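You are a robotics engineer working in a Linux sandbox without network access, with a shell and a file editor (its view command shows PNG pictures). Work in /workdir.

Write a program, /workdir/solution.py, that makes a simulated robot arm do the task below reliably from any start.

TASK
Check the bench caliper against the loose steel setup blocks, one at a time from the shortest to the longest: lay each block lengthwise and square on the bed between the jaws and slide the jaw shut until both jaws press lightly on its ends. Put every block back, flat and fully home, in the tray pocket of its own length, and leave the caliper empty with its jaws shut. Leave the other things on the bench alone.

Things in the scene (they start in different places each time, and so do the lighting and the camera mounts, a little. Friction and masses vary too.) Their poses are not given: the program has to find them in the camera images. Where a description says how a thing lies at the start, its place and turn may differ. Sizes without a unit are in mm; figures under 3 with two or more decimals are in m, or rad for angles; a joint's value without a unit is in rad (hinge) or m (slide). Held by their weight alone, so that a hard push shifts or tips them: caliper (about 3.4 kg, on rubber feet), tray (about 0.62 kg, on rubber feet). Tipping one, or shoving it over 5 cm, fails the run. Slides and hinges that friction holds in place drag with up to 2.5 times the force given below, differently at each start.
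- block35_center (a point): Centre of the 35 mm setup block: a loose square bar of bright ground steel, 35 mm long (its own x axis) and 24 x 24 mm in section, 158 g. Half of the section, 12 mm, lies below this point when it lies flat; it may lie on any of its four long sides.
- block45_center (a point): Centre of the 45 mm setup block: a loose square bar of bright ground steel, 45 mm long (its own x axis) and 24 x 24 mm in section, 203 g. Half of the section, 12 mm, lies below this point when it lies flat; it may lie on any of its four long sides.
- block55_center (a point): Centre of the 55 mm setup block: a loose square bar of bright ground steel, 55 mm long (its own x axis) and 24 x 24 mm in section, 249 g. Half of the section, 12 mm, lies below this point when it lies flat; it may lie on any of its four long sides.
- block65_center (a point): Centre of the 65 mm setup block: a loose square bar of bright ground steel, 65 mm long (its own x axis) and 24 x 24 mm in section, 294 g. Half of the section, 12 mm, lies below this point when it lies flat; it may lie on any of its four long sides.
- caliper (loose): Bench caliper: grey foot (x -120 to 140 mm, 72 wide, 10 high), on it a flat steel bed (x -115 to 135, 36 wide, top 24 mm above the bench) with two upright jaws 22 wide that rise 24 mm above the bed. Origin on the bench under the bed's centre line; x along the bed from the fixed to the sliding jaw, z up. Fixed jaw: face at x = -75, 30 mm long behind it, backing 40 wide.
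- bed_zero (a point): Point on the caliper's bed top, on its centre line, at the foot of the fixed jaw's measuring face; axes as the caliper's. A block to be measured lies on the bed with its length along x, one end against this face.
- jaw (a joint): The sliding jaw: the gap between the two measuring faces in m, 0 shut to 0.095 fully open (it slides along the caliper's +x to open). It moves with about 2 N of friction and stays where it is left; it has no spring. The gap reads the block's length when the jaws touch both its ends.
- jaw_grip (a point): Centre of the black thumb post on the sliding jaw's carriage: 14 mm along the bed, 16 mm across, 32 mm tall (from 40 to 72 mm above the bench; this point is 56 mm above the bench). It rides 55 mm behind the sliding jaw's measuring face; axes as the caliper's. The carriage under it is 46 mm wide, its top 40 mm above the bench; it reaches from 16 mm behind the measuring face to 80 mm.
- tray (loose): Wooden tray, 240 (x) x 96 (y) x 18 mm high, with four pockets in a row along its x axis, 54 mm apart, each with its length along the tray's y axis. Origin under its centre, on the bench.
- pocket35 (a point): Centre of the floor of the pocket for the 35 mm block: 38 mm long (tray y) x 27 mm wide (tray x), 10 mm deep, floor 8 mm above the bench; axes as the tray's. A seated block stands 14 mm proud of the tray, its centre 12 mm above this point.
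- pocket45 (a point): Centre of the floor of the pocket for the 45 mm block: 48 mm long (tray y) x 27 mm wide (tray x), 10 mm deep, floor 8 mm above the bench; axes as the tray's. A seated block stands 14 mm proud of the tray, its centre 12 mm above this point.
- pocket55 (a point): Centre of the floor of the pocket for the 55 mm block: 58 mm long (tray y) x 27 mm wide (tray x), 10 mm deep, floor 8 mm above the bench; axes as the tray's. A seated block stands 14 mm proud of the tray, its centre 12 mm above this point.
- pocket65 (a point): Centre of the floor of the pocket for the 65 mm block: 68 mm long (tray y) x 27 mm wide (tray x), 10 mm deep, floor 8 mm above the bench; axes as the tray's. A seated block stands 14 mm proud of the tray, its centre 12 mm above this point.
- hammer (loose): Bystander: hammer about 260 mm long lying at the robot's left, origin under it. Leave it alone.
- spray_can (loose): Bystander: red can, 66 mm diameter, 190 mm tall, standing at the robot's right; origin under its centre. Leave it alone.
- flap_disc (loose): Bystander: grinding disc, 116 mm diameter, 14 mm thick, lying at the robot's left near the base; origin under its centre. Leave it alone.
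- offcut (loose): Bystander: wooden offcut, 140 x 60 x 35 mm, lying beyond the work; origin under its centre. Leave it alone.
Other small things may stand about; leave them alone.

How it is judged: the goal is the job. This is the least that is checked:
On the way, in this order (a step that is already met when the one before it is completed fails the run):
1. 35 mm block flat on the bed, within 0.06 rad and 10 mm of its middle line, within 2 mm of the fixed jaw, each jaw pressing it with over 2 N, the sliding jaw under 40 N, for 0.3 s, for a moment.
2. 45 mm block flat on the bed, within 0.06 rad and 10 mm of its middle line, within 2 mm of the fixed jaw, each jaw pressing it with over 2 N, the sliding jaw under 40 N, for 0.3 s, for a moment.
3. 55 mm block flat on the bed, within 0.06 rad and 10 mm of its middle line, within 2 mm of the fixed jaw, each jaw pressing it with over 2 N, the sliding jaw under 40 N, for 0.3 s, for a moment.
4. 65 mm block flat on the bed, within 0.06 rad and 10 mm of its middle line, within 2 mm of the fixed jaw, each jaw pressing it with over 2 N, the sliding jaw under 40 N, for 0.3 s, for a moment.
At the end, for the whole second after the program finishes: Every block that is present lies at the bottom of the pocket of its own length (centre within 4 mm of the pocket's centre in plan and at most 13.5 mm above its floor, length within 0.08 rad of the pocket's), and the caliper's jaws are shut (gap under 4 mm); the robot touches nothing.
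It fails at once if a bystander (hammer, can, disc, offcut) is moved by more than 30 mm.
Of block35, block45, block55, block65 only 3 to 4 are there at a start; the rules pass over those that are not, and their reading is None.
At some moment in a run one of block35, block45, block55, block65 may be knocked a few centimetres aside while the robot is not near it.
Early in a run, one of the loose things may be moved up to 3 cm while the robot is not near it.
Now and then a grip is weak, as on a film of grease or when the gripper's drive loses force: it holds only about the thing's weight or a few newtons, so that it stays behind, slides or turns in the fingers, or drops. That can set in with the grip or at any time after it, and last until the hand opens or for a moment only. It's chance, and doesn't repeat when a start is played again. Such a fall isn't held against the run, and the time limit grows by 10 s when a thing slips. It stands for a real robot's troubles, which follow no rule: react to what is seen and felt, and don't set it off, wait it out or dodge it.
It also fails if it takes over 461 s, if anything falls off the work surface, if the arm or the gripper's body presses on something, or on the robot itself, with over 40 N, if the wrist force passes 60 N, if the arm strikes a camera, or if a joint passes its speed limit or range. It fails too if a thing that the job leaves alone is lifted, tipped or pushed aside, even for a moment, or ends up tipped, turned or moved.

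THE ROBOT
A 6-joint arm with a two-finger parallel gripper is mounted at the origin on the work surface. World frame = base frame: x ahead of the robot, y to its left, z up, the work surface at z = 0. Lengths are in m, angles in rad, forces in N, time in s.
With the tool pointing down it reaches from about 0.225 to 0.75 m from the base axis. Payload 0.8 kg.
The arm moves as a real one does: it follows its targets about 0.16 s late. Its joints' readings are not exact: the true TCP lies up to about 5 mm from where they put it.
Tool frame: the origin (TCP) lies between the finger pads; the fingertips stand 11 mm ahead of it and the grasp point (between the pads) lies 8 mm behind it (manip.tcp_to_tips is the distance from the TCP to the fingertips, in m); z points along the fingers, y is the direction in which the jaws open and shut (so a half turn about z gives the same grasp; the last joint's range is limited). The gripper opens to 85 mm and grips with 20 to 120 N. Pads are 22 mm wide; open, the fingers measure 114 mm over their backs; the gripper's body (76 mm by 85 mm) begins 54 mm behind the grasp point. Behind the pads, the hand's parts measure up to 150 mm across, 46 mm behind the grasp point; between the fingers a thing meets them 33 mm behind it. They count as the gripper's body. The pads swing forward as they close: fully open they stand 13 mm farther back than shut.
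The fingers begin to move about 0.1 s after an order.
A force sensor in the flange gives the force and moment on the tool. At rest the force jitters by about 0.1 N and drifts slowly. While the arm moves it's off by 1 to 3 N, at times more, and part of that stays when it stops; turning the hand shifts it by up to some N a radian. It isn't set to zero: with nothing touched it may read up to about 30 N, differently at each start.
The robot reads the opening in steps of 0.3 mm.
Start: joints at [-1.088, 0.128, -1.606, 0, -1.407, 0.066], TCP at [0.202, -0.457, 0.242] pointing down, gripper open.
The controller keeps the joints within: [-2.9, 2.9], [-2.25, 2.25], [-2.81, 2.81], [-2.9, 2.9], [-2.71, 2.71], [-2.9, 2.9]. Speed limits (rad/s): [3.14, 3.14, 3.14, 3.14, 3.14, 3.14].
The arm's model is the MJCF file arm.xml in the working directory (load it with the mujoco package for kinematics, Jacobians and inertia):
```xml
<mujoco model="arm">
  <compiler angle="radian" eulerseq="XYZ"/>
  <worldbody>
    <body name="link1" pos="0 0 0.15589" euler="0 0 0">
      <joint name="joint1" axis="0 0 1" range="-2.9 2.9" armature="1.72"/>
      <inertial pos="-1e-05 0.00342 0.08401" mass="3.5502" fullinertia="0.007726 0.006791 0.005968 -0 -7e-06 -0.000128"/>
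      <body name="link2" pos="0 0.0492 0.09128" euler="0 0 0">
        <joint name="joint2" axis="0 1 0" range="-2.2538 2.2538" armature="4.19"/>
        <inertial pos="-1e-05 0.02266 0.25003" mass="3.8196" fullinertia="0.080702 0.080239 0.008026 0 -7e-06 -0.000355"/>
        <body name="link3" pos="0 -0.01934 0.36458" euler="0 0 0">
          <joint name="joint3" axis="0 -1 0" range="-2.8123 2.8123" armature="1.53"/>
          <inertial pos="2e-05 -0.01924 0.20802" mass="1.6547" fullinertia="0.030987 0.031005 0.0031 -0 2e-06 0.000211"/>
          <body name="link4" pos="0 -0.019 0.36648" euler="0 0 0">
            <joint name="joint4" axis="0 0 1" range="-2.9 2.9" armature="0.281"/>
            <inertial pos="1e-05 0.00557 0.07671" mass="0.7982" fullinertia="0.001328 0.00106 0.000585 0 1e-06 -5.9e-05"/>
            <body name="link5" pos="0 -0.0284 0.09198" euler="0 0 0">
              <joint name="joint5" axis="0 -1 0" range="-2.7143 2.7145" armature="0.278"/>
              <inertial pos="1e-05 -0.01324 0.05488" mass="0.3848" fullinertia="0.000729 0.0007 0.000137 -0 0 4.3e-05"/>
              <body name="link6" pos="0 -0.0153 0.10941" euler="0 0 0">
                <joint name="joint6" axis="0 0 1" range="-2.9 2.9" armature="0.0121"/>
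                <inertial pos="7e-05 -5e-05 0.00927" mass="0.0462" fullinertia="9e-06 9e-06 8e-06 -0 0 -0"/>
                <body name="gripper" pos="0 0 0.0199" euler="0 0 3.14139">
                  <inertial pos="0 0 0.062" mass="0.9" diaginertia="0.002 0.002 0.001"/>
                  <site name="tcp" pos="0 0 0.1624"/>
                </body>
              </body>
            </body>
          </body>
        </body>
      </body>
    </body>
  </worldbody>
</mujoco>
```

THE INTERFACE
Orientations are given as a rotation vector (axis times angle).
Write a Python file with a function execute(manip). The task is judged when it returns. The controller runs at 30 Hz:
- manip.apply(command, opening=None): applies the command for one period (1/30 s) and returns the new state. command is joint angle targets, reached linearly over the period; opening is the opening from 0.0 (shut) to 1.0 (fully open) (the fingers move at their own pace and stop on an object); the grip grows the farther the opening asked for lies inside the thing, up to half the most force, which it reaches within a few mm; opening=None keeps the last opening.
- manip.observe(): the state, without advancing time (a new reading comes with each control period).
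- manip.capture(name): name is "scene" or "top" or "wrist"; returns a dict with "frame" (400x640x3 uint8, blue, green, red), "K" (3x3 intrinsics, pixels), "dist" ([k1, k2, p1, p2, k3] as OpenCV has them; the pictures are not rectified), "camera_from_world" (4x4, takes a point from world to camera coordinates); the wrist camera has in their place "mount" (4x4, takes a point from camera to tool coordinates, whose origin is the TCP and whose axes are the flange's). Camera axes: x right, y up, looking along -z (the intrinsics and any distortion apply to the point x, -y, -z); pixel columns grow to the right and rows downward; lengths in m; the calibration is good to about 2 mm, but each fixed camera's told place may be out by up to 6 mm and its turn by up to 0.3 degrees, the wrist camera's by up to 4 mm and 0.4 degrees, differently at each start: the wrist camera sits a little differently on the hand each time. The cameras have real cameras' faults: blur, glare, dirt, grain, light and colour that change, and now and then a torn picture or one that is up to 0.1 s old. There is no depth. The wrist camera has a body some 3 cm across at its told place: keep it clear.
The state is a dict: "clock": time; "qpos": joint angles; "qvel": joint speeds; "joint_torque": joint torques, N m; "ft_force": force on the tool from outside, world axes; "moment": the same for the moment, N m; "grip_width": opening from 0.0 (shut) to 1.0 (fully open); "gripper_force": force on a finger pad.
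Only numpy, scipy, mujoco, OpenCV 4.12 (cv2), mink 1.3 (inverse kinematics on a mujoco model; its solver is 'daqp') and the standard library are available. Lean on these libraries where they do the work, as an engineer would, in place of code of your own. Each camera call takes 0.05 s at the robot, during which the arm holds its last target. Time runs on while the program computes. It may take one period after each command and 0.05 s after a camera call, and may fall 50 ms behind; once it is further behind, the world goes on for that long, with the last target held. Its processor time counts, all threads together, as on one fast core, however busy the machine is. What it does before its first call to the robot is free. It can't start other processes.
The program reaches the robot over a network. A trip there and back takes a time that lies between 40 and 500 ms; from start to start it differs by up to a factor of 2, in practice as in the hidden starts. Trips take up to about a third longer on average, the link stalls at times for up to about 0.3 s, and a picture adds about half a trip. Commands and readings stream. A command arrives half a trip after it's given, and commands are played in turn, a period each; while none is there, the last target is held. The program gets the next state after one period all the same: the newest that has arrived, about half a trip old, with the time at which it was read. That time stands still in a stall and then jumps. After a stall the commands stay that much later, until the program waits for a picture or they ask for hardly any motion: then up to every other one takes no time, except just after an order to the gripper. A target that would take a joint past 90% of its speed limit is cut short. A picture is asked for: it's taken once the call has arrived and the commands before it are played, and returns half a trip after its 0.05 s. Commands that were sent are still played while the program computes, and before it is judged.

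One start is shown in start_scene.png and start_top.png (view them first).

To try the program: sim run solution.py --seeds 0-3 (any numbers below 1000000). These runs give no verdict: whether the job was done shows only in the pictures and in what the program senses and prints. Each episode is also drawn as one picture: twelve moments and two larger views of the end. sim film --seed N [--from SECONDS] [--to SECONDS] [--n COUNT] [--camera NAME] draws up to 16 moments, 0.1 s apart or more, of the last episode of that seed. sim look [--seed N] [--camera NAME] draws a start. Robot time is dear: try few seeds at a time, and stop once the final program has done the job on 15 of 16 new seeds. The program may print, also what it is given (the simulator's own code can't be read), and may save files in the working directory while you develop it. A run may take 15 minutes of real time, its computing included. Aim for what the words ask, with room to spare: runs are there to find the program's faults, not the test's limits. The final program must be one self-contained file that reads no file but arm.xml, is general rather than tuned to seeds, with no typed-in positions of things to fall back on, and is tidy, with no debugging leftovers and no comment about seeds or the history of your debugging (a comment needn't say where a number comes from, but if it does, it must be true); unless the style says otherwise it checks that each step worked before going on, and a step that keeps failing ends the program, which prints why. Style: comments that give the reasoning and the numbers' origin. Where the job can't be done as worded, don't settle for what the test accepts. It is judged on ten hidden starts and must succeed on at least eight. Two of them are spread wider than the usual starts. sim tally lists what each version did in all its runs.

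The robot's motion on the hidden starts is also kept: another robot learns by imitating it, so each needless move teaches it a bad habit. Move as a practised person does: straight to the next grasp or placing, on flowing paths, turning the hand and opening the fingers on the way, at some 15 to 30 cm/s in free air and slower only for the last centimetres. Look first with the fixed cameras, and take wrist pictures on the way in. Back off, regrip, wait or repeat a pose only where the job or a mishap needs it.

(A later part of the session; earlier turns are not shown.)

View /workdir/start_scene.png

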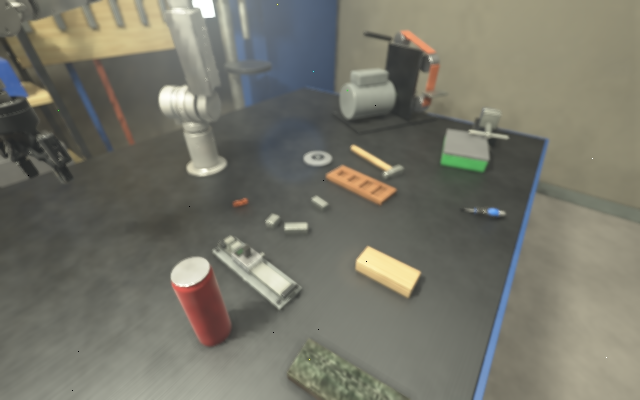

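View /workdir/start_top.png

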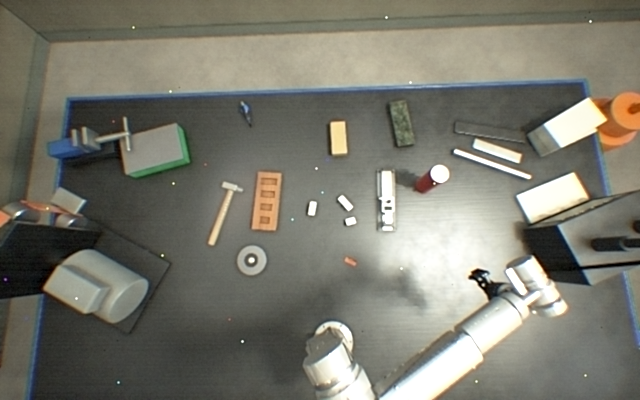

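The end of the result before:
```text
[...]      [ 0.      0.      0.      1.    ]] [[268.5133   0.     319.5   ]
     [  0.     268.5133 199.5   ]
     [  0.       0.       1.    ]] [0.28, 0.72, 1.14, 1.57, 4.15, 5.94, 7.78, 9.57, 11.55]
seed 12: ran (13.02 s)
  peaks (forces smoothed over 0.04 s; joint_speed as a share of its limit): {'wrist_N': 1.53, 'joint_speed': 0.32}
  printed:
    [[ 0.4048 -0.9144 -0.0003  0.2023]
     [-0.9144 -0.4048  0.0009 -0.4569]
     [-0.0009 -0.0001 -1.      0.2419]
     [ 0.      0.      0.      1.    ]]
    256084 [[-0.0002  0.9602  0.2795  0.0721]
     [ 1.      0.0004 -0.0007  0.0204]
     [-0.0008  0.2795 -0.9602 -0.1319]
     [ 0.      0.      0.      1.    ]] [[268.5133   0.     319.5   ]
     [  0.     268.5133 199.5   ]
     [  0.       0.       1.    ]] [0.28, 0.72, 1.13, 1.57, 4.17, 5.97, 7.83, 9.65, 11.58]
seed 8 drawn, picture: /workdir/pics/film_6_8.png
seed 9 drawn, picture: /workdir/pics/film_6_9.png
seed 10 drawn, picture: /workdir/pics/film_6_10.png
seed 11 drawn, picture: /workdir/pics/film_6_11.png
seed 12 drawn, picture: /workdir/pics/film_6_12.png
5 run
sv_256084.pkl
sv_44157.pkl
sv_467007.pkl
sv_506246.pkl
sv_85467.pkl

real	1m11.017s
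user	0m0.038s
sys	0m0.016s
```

```bash
cd /workdir/data; mv sv_44157.pkl sv_8.pkl; mv sv_467007.pkl sv_9.pkl; mv sv_85467.pkl sv_10.pkl; mv sv_506246.pkl sv_11.pkl; mv sv_256084.pkl sv_12.pkl; cd ..; ls data; python -c "
import cv2,numpy as np,pickle
R=[]
for s in range(8,13):
    o,l=pickle.load(open(f'data/sv_{s}.pkl','rb'))
    I=[o[i]['frame'] for i in [1,4,5,6,7,8]]
    R.append(np.vstack([np.hstack(I[:3]),np.hstack(I[3:])]))
cv2.imwrite('m.png',np.vstack(R[:2]));cv2.imwrite('m2.png',np.vstack(R[2:4]));cv2.imwrite('m3.png',R[4])"
```

View /workdir/m.png

View /workdir/m2.png

```text
sv_10.pkl
sv_11.pkl
sv_12.pkl
sv_8.pkl
sv_9.pkl
```

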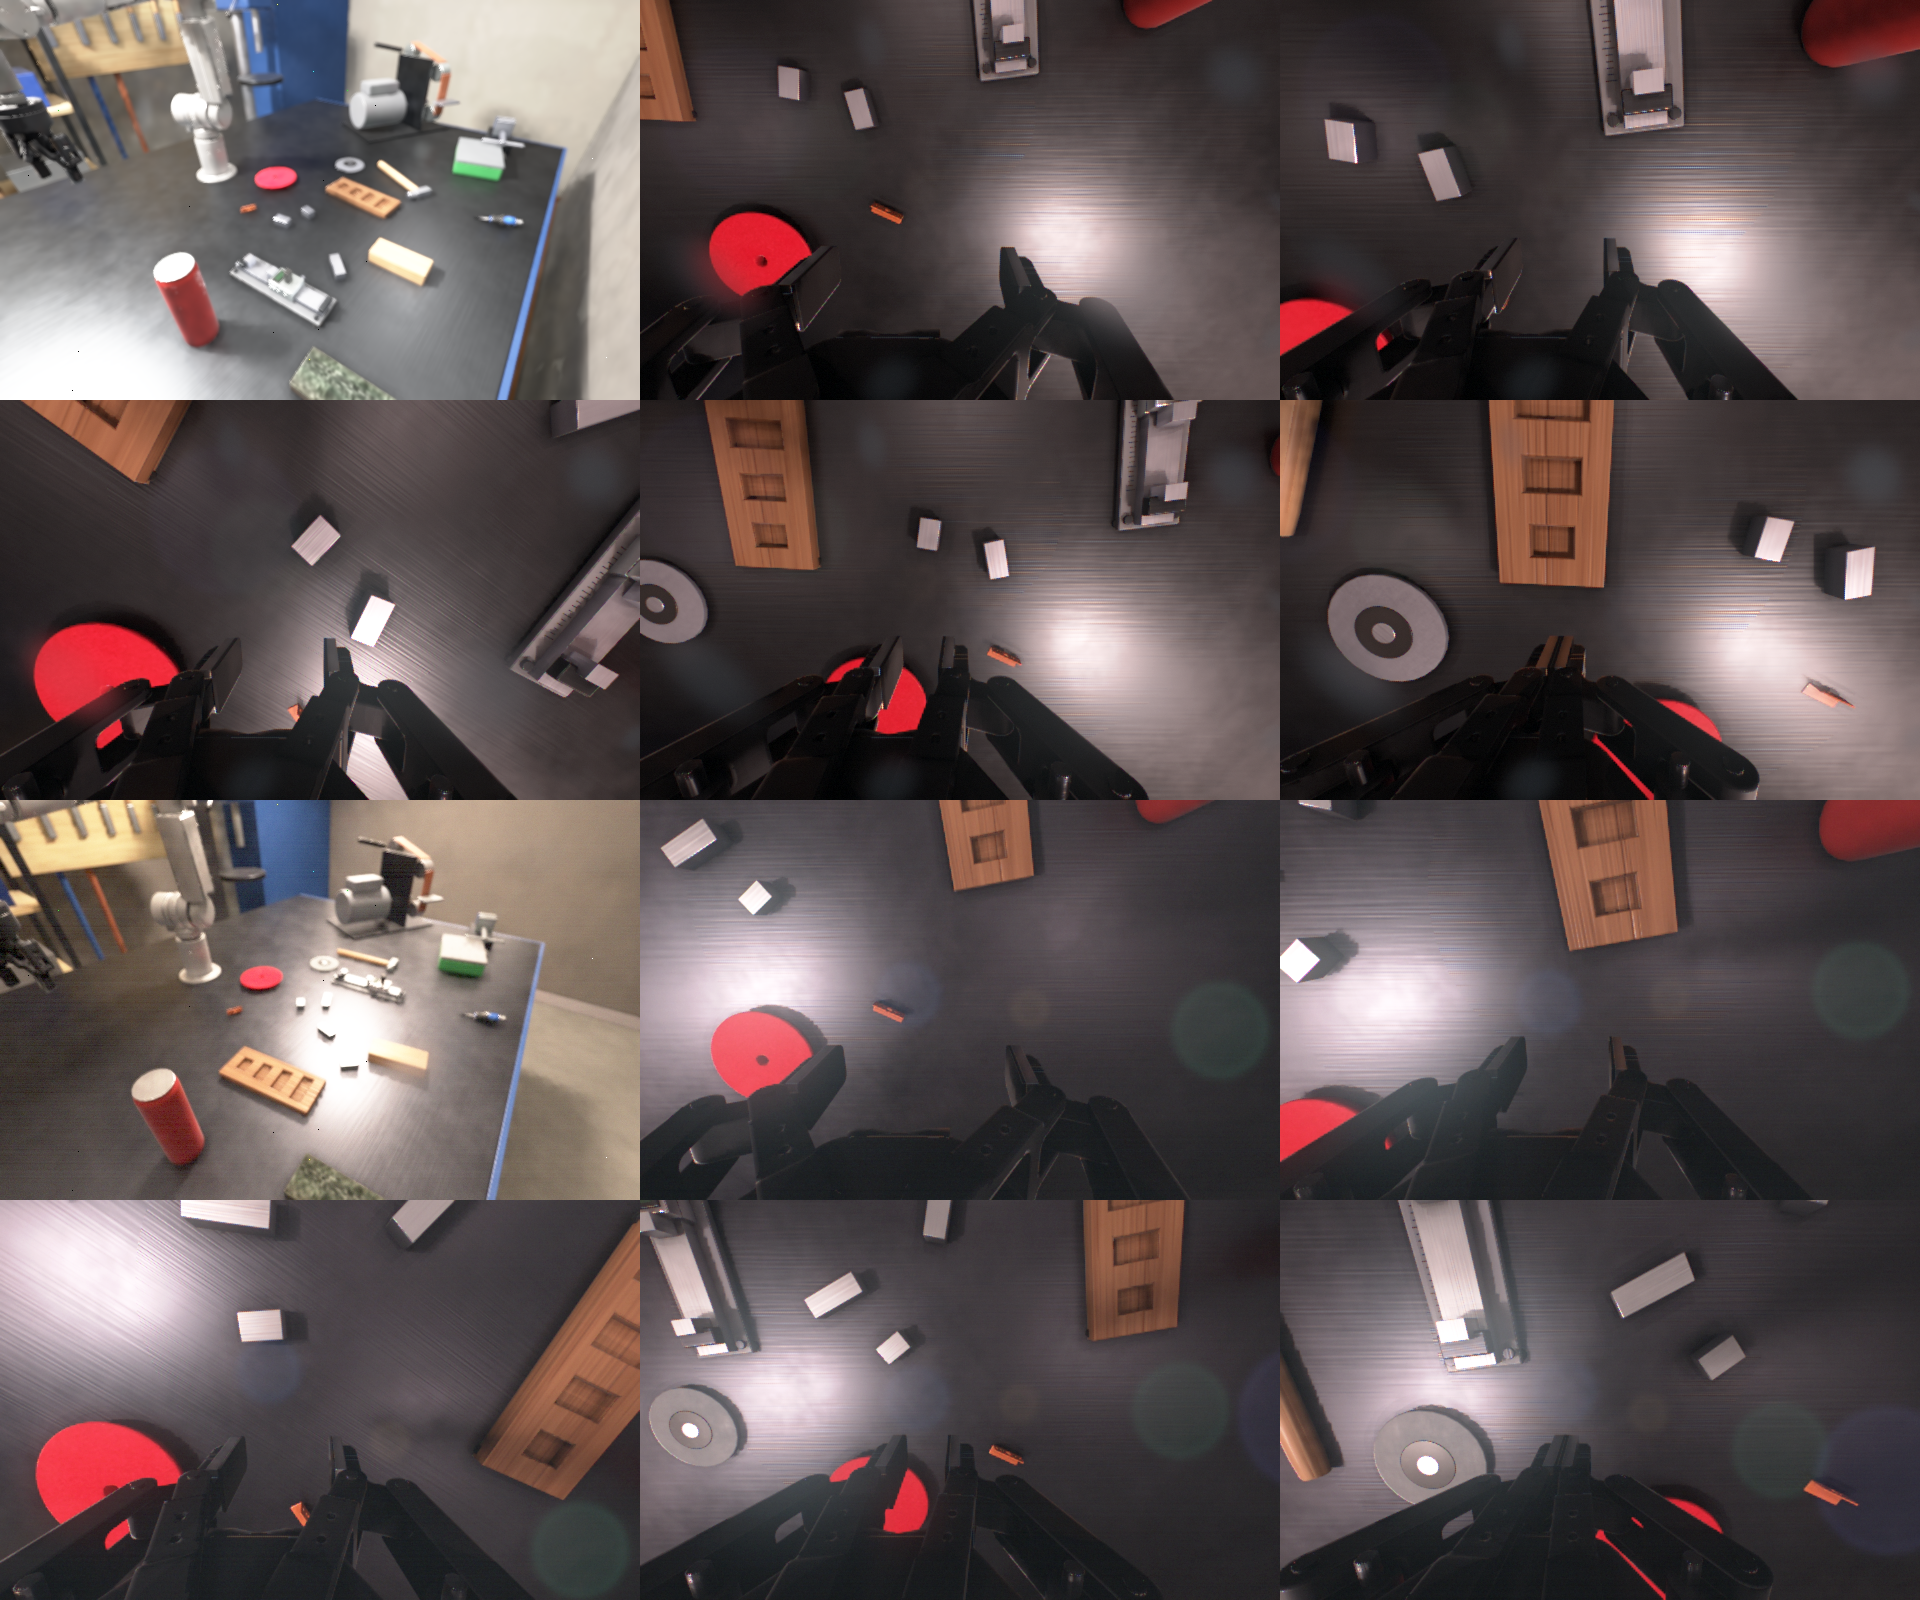

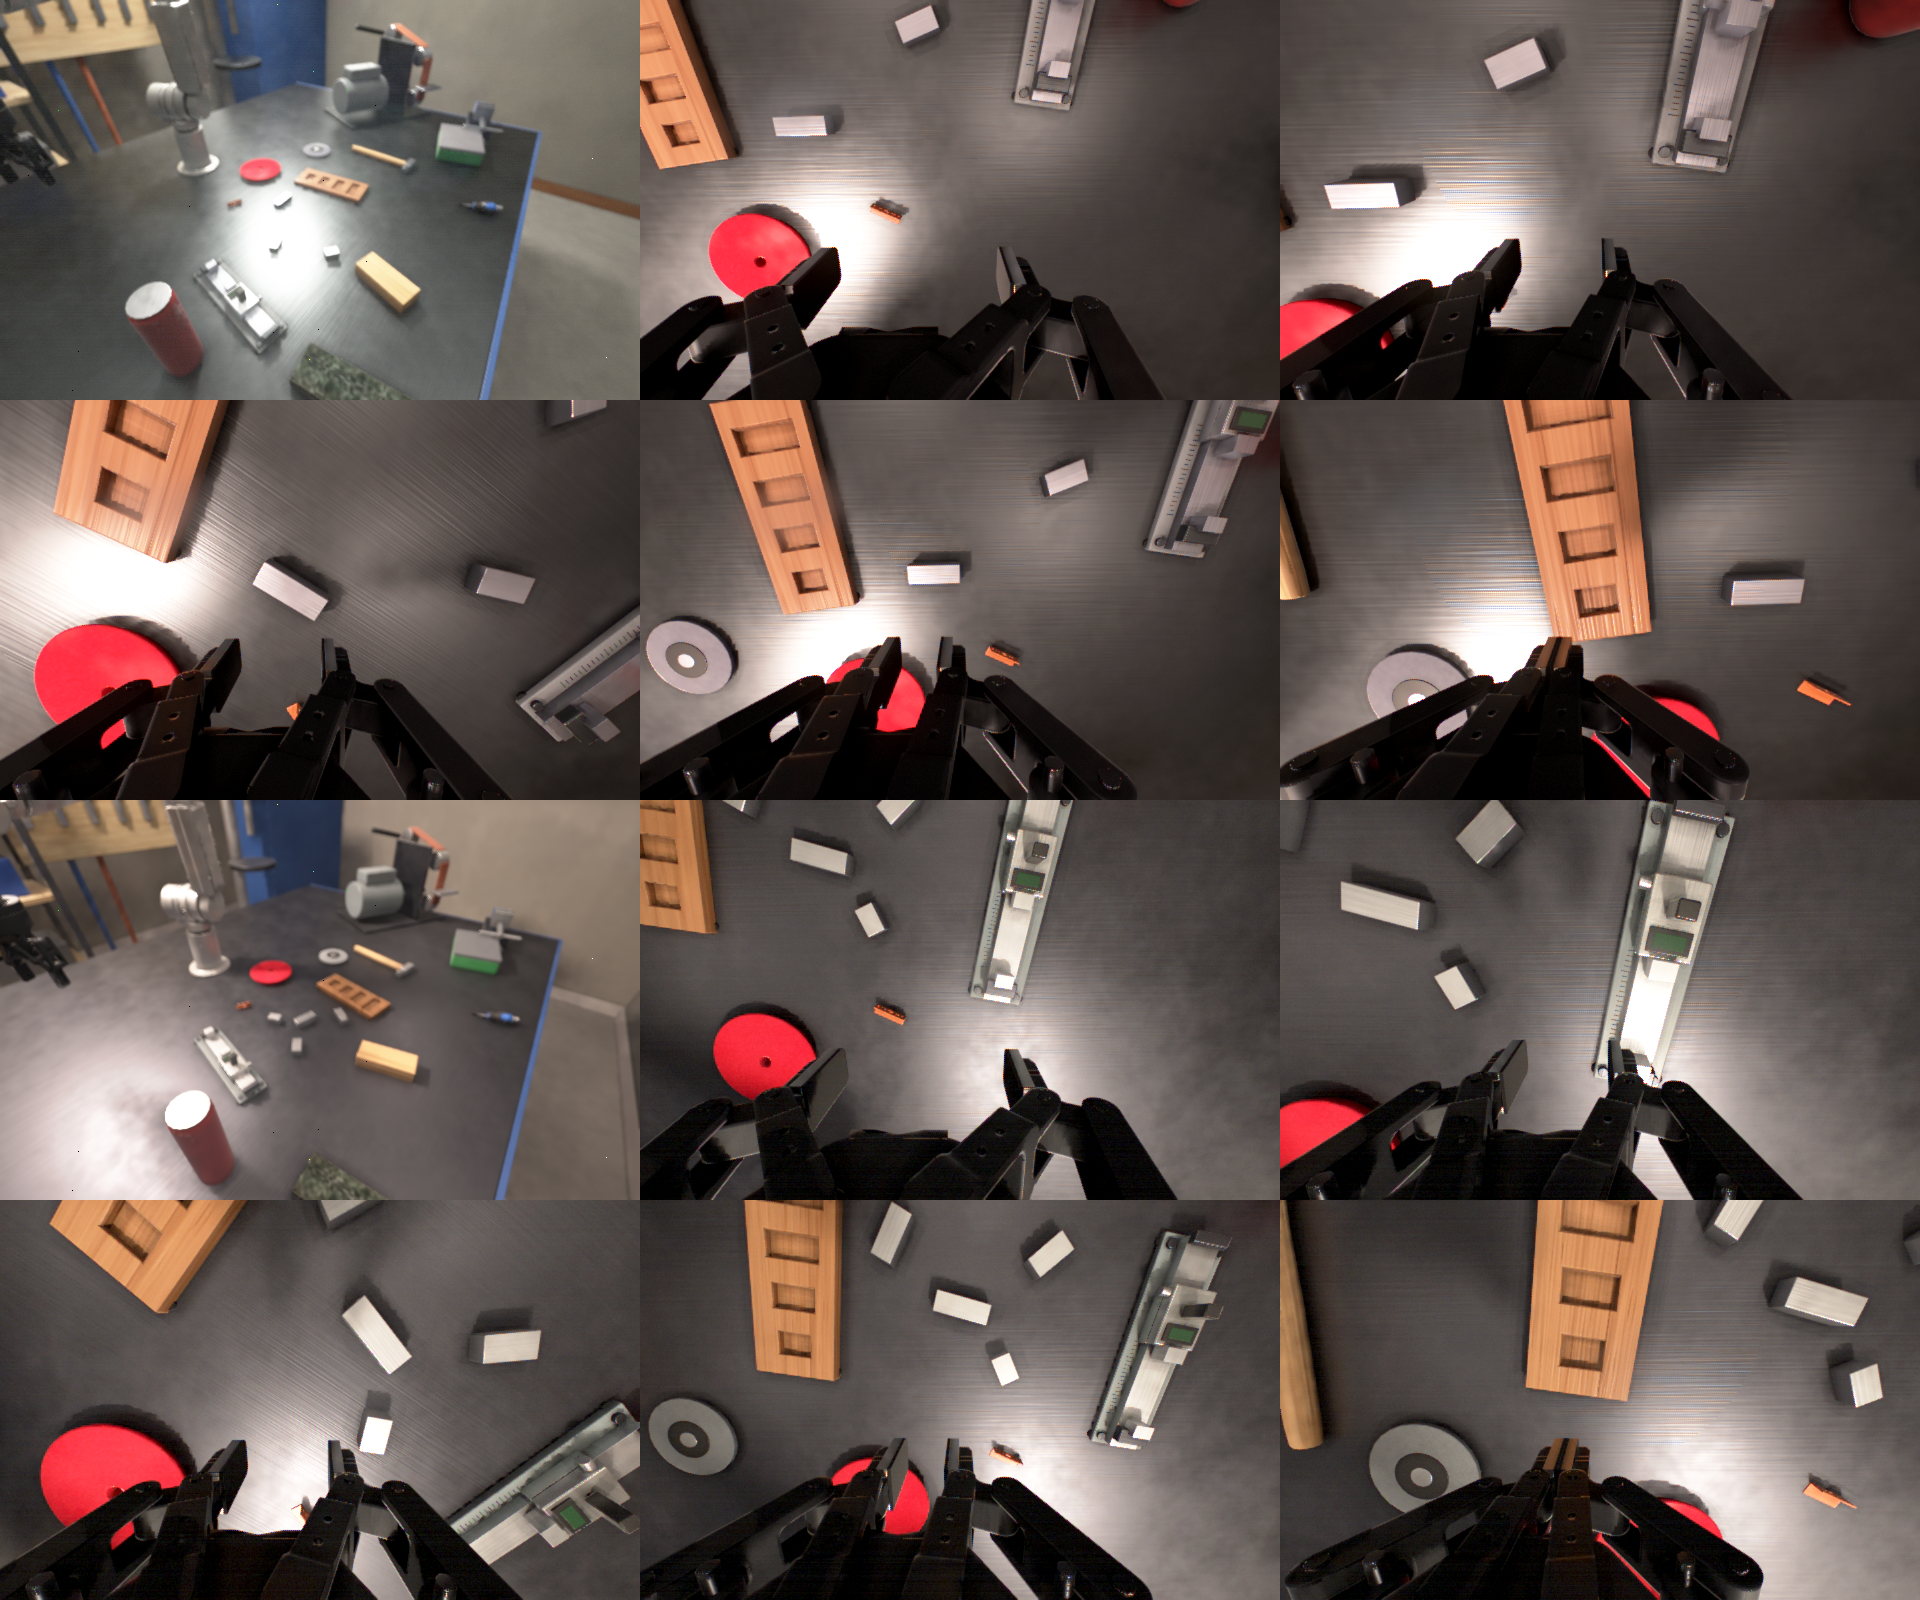

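```bash
cd /workdir; python -c "
import cv2,numpy as np,pickle
np.set_printoptions(precision=4,suppress=True,linewidth=200)
o,l=pickle.load(open('data/sv_11.pkl','rb'))
a=cv2.resize(o[5]['frame'][0:300,290:480],None,fx=4,fy=4,interpolation=cv2.INTER_CUBIC)
b=cv2.resize(o[7]['frame'][0:300,430:620],None,fx=4,fy=4,interpolation=cv2.INTER_CUBIC)
cv2.imwrite('m.png',np.hstack([a,b]))
for q,op,s in l[50:200:3]: print(round(s['clock'],2),op,round(s['grip_width'],3),(s['qpos']-q)*1000,s['ft_force'],s['moment'])
"
```

View /workdir/m.png

View /workdir/m3.png

```text
3.26 1 1.0 [-135.4376    1.372     2.63      0.1607    1.1414   55.8744] [-6.4874  6.1952 -8.1181] [0.0127 0.0279 0.091 ]
3.37 1 1.0 [-80.1212  -2.4154  -1.0902   0.1628   0.9894  33.6153] [-8.0293  7.8202 -7.154 ] [-0.0142  0.0308  0.0939]
3.47 1 1.0 [-42.1563  -2.9655  -1.873    0.1658   0.991   18.3562] [-6.9493  6.3183 -5.3915] [0.     0.0346 0.0816]
3.57 1 1.0 [-18.1835  -2.9668  -1.8805   0.159    0.9882   8.5244] [-7.547   5.9432 -6.5517] [-0.015   0.023   0.0944]
3.67 1 1.0 [-6.4653 -2.5686 -1.8769  0.1496  0.5874  3.3122] [-8.4021  6.9855 -6.3863] [-0.0135  0.0165  0.0806]
4.17 0.55 1.0 [-0.5771 -0.1862 -0.1941  0.1373 -0.0248 -0.0184] [-7.7896  6.2209 -6.6539] [-0.0429  0.043   0.0902]
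4.28 0.55 1.0 [-0.4348 -4.5216  0.6314  0.1357 -5.1774 -0.1294] [-7.6693  6.2562 -6.9284] [-0.0362  0.0398  0.0933]
4.38 0.55 1.0 [ -0.6621 -20.4434   2.998    0.1358 -23.4552  -0.5173] [-7.9083  6.1869 -6.6437] [-0.0454  0.0373  0.0865]
4.47 0.55 1.0 [ -1.2672 -50.4244   6.064    0.1379 -56.4985  -1.2038] [-7.5495  6.4577 -6.7202] [-0.0513  0.0363  0.0913]
4.57 0.55 0.923 [  -2.0863  -92.2957    7.7409    0.0084 -100.5062   -2.1005] [-7.654   6.2732 -6.6417] [-0.0386  0.0464  0.0873]
4.67 0.55 0.749 [  -2.8505 -136.55      6.2734   -0.0353 -142.3719   -3.0466] [-8.345   6.12   -6.8305] [-0.0473  0.0639  0.0964]
4.76 0.55 0.604 [  -3.4102 -174.1661    1.0997   -0.0346 -172.7674   -3.8959] [-8.4436  7.2904 -6.6367] [-0.0385  0.0568  0.0987]
4.88 0.55 0.549 [  -3.3254 -182.1743   -8.4128   -0.0342 -171.767    -3.6949] [-7.5533  6.7622 -6.1264] [-0.0366  0.0664  0.0963]
4.97 0.55 0.549 [  -2.9832 -172.1156  -14.6786   -0.0319 -156.1769   -3.3503] [-8.0383  4.1787 -6.1323] [-0.0377  0.0426  0.0955]
5.08 0.55 0.549 [  -2.1963 -132.0123  -16.6863   -0.0324 -115.831    -2.5631] [-9.5311  5.3478 -6.7953] [-0.0462  0.0412  0.0896]
5.18 0.55 0.549 [ -1.4248 -85.8963 -14.4892  -0.0293 -74.3163  -1.7602] [-8.225   7.3093 -6.76  ] [-0.0376  0.0226  0.079 ]
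5.28 0.55 0.549 [ -0.843  -48.7931 -10.0548  -0.0315 -42.5422  -1.1625] [-7.4323  5.6884 -7.5066] [-0.0557  0.0132  0.095 ]
5.38 0.55 0.549 [ -0.3938 -18.6362  -5.2895  -0.0342 -17.6604  -0.6072] [-7.7604  6.6541 -6.872 ] [-0.0401  0.0151  0.0894]
5.48 0.55 0.549 [-0.1665 -6.0248 -2.3038 -0.038  -6.6856 -0.2981] [-7.4352  6.5432 -7.4704] [-0.0485  0.0255  0.0926]
6.02 0.55 0.549 [-0.9176  0.0844  0.5312 -0.0364 -0.1793  0.5025] [-7.5532  6.1051 -6.8374] [-0.0518  0.033   0.0931]
6.12 0.55 0.549 [-12.6256   6.0165   7.5758  -0.0356  -1.4158   6.8169] [-7.8101  6.0611 -6.687 ] [-0.0528  0.0376  0.0954]
6.22 0.55 0.549 [-44.224   20.6611  25.316   -0.0384  -4.5832  23.0662] [-7.4785  6.2931 -6.9592] [-0.0418  0.0284  0.0889]
6.33 0.55 0.549 [-97.3648  42.095   51.399   -0.0454  -9.235   48.1031] [-7.6411  5.8634 -6.834 ] [-0.0484  0.0424  0.0816]
6.41 0.55 0.549 [-165.7588   64.6316   79.1207   -0.0604  -14.1299   76.35  ] [-7.7035  5.8031 -6.4366] [-0.0721  0.0239  0.0826]
6.53 0.55 0.549 [-228.9261   75.7914   93.2456   -0.0763  -17.2584   96.5194] [-8.7136  5.9038 -7.4892] [-0.1061  0.0439  0.0952]
6.62 0.55 0.549 [-274.6281   72.9612   91.5807   -0.0787  -18.8019  107.3521] [-8.3396  6.9114 -7.2282] [-0.1019  0.0269  0.1026]
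6.69 0.55 0.549 [-297.7634   62.2848   81.1244   -0.0716  -18.9449  110.105 ] [-7.5629  5.8286 -7.7062] [-0.1066  0.0382  0.0954]
6.82 0.55 0.549 [-253.4875   36.5112   51.5932   -0.0519  -14.972    88.6358] [-7.3899  9.3285 -7.8381] [-0.0849  0.0454  0.1115]
6.92 0.55 0.549 [-192.8411   18.7675   30.0182   -0.0338  -10.9938   65.7015] [-5.7656  5.6062 -5.3865] [-0.0513  0.0254  0.112 ]
7.03 0.55 0.549 [-117.8167    6.8601   13.8543   -0.0103   -6.6323   40.1222] [-7.7846  7.9137 -6.6544] [-0.0296  0.0119  0.0987]
7.12 0.55 0.549 [-62.5051   1.9755   5.8858  -0.0022  -3.5696  21.8975] [-8.4553  8.5137 -6.847 ] [-0.0218  0.0245  0.118 ]
7.22 0.55 0.549 [-27.8042   0.4967   2.4308  -0.001   -1.6716  10.655 ] [-7.4125  7.6324 -7.3638] [-0.0323  0.0036  0.1172]
7.33 0.55 0.549 [-7.9067  0.2073  0.8883 -0.0147 -0.5858  3.7816] [-7.9318  7.2741 -7.6573] [-0.0502  0.0083  0.1138]
7.85 0.28 0.549 [-0.732   0.3356 -0.2439 -0.0382  0.6365 -1.5924] [-7.2862  6.8076 -7.2452] [-0.0784  0.0151  0.1088]
7.94 0.28 0.549 [ -0.4544   4.6096  -3.8622  -0.0424   8.5219 -21.2898] [-7.4164  6.827  -7.1094] [-0.0802  0.0162  0.1088]
8.04 0.28 0.549 [ -0.2369  15.5149 -13.6546  -0.0389  29.2116 -73.1209] [-7.2858  6.9449 -6.807 ] [-0.0769  0.012   0.1102]
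8.15 0.28 0.534 [  -0.0907   31.9886  -30.4267   -0.0359   62.4813 -156.9488] [-7.3225  6.5064 -7.0108] [-0.0796  0.0241  0.1122]
8.22 0.28 0.408 [  -0.0433   50.1471  -53.1758   -0.0412  103.8392 -258.4238] [-6.9777  6.648  -6.9753] [-0.0627 -0.0132  0.114 ]
8.32 0.28 0.282 [  -0.0207   64.301   -77.4816   -0.0341  140.0067 -352.0943] [-7.4742  6.5817 -7.3791] [-0.0836  0.0288  0.0967]
8.44 0.28 0.279 [  -0.0163   66.0605  -91.1674   -0.0296  155.0963 -393.2525] [-8.3356  6.5739 -8.1235] [-0.0869  0.0162  0.1131]
8.54 0.28 0.279 [  -0.006    59.9818  -94.8908   -0.0306  152.9976 -391.4658] [-7.6514  5.913  -8.4212] [-0.0756  0.0281  0.1144]
8.64 0.28 0.279 [   0.0105   47.6487  -85.6226   -0.034   131.9161 -339.0655] [-7.2247  7.0874 -6.546 ] [-0.0801  0.0134  0.1148]
8.74 0.28 0.279 [   0.0266   32.213   -64.8066   -0.0322   96.2374 -248.9152] [-8.1975  7.3278 -7.4138] [-0.0667  0.0363  0.1156]
8.85 0.28 0.279 [   0.042    17.2779  -39.1808   -0.0394   56.7287 -147.9331] [-7.7788  6.1188 -5.44  ] [-0.0481  0.0349  0.1013]
8.93 0.28 0.279 [  0.0486   9.3462 -23.6478  -0.0358  34.0494 -89.0494] [-7.6735  5.8529 -5.4576] [-0.0541  0.0402  0.0921]
9.05 0.28 0.279 [  0.0485   2.8829  -9.4522  -0.032   13.2917 -34.9357] [-8.2829  6.401  -6.2283] [-0.0405  0.0346  0.0988]
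9.12 0.28 0.279 [  0.0498   1.1126  -5.1381  -0.0321   7.0991 -18.3958] [-8.3021  5.4723 -6.8432] [-0.0347  0.0436  0.0935]
9.66 0 0.279 [-2.4475 -0.2562  0.6121 -0.0306 -1.0283 -2.5232] [-7.5904  6.6578 -6.8301] [-0.0464  0.05    0.0933]
9.78 0 0.279 [-17.272   -2.3352   5.3998  -0.0311  -7.8041 -17.3164] [-7.8381  6.9687 -6.8724] [-0.0457  0.0318  0.0856]
9.86 0 0.279 [-50.1124  -8.0145  14.8169  -0.0296 -22.8687 -50.1537] [-8.1963  7.1886 -6.8845] [-0.0361  0.0356  0.1107]
```

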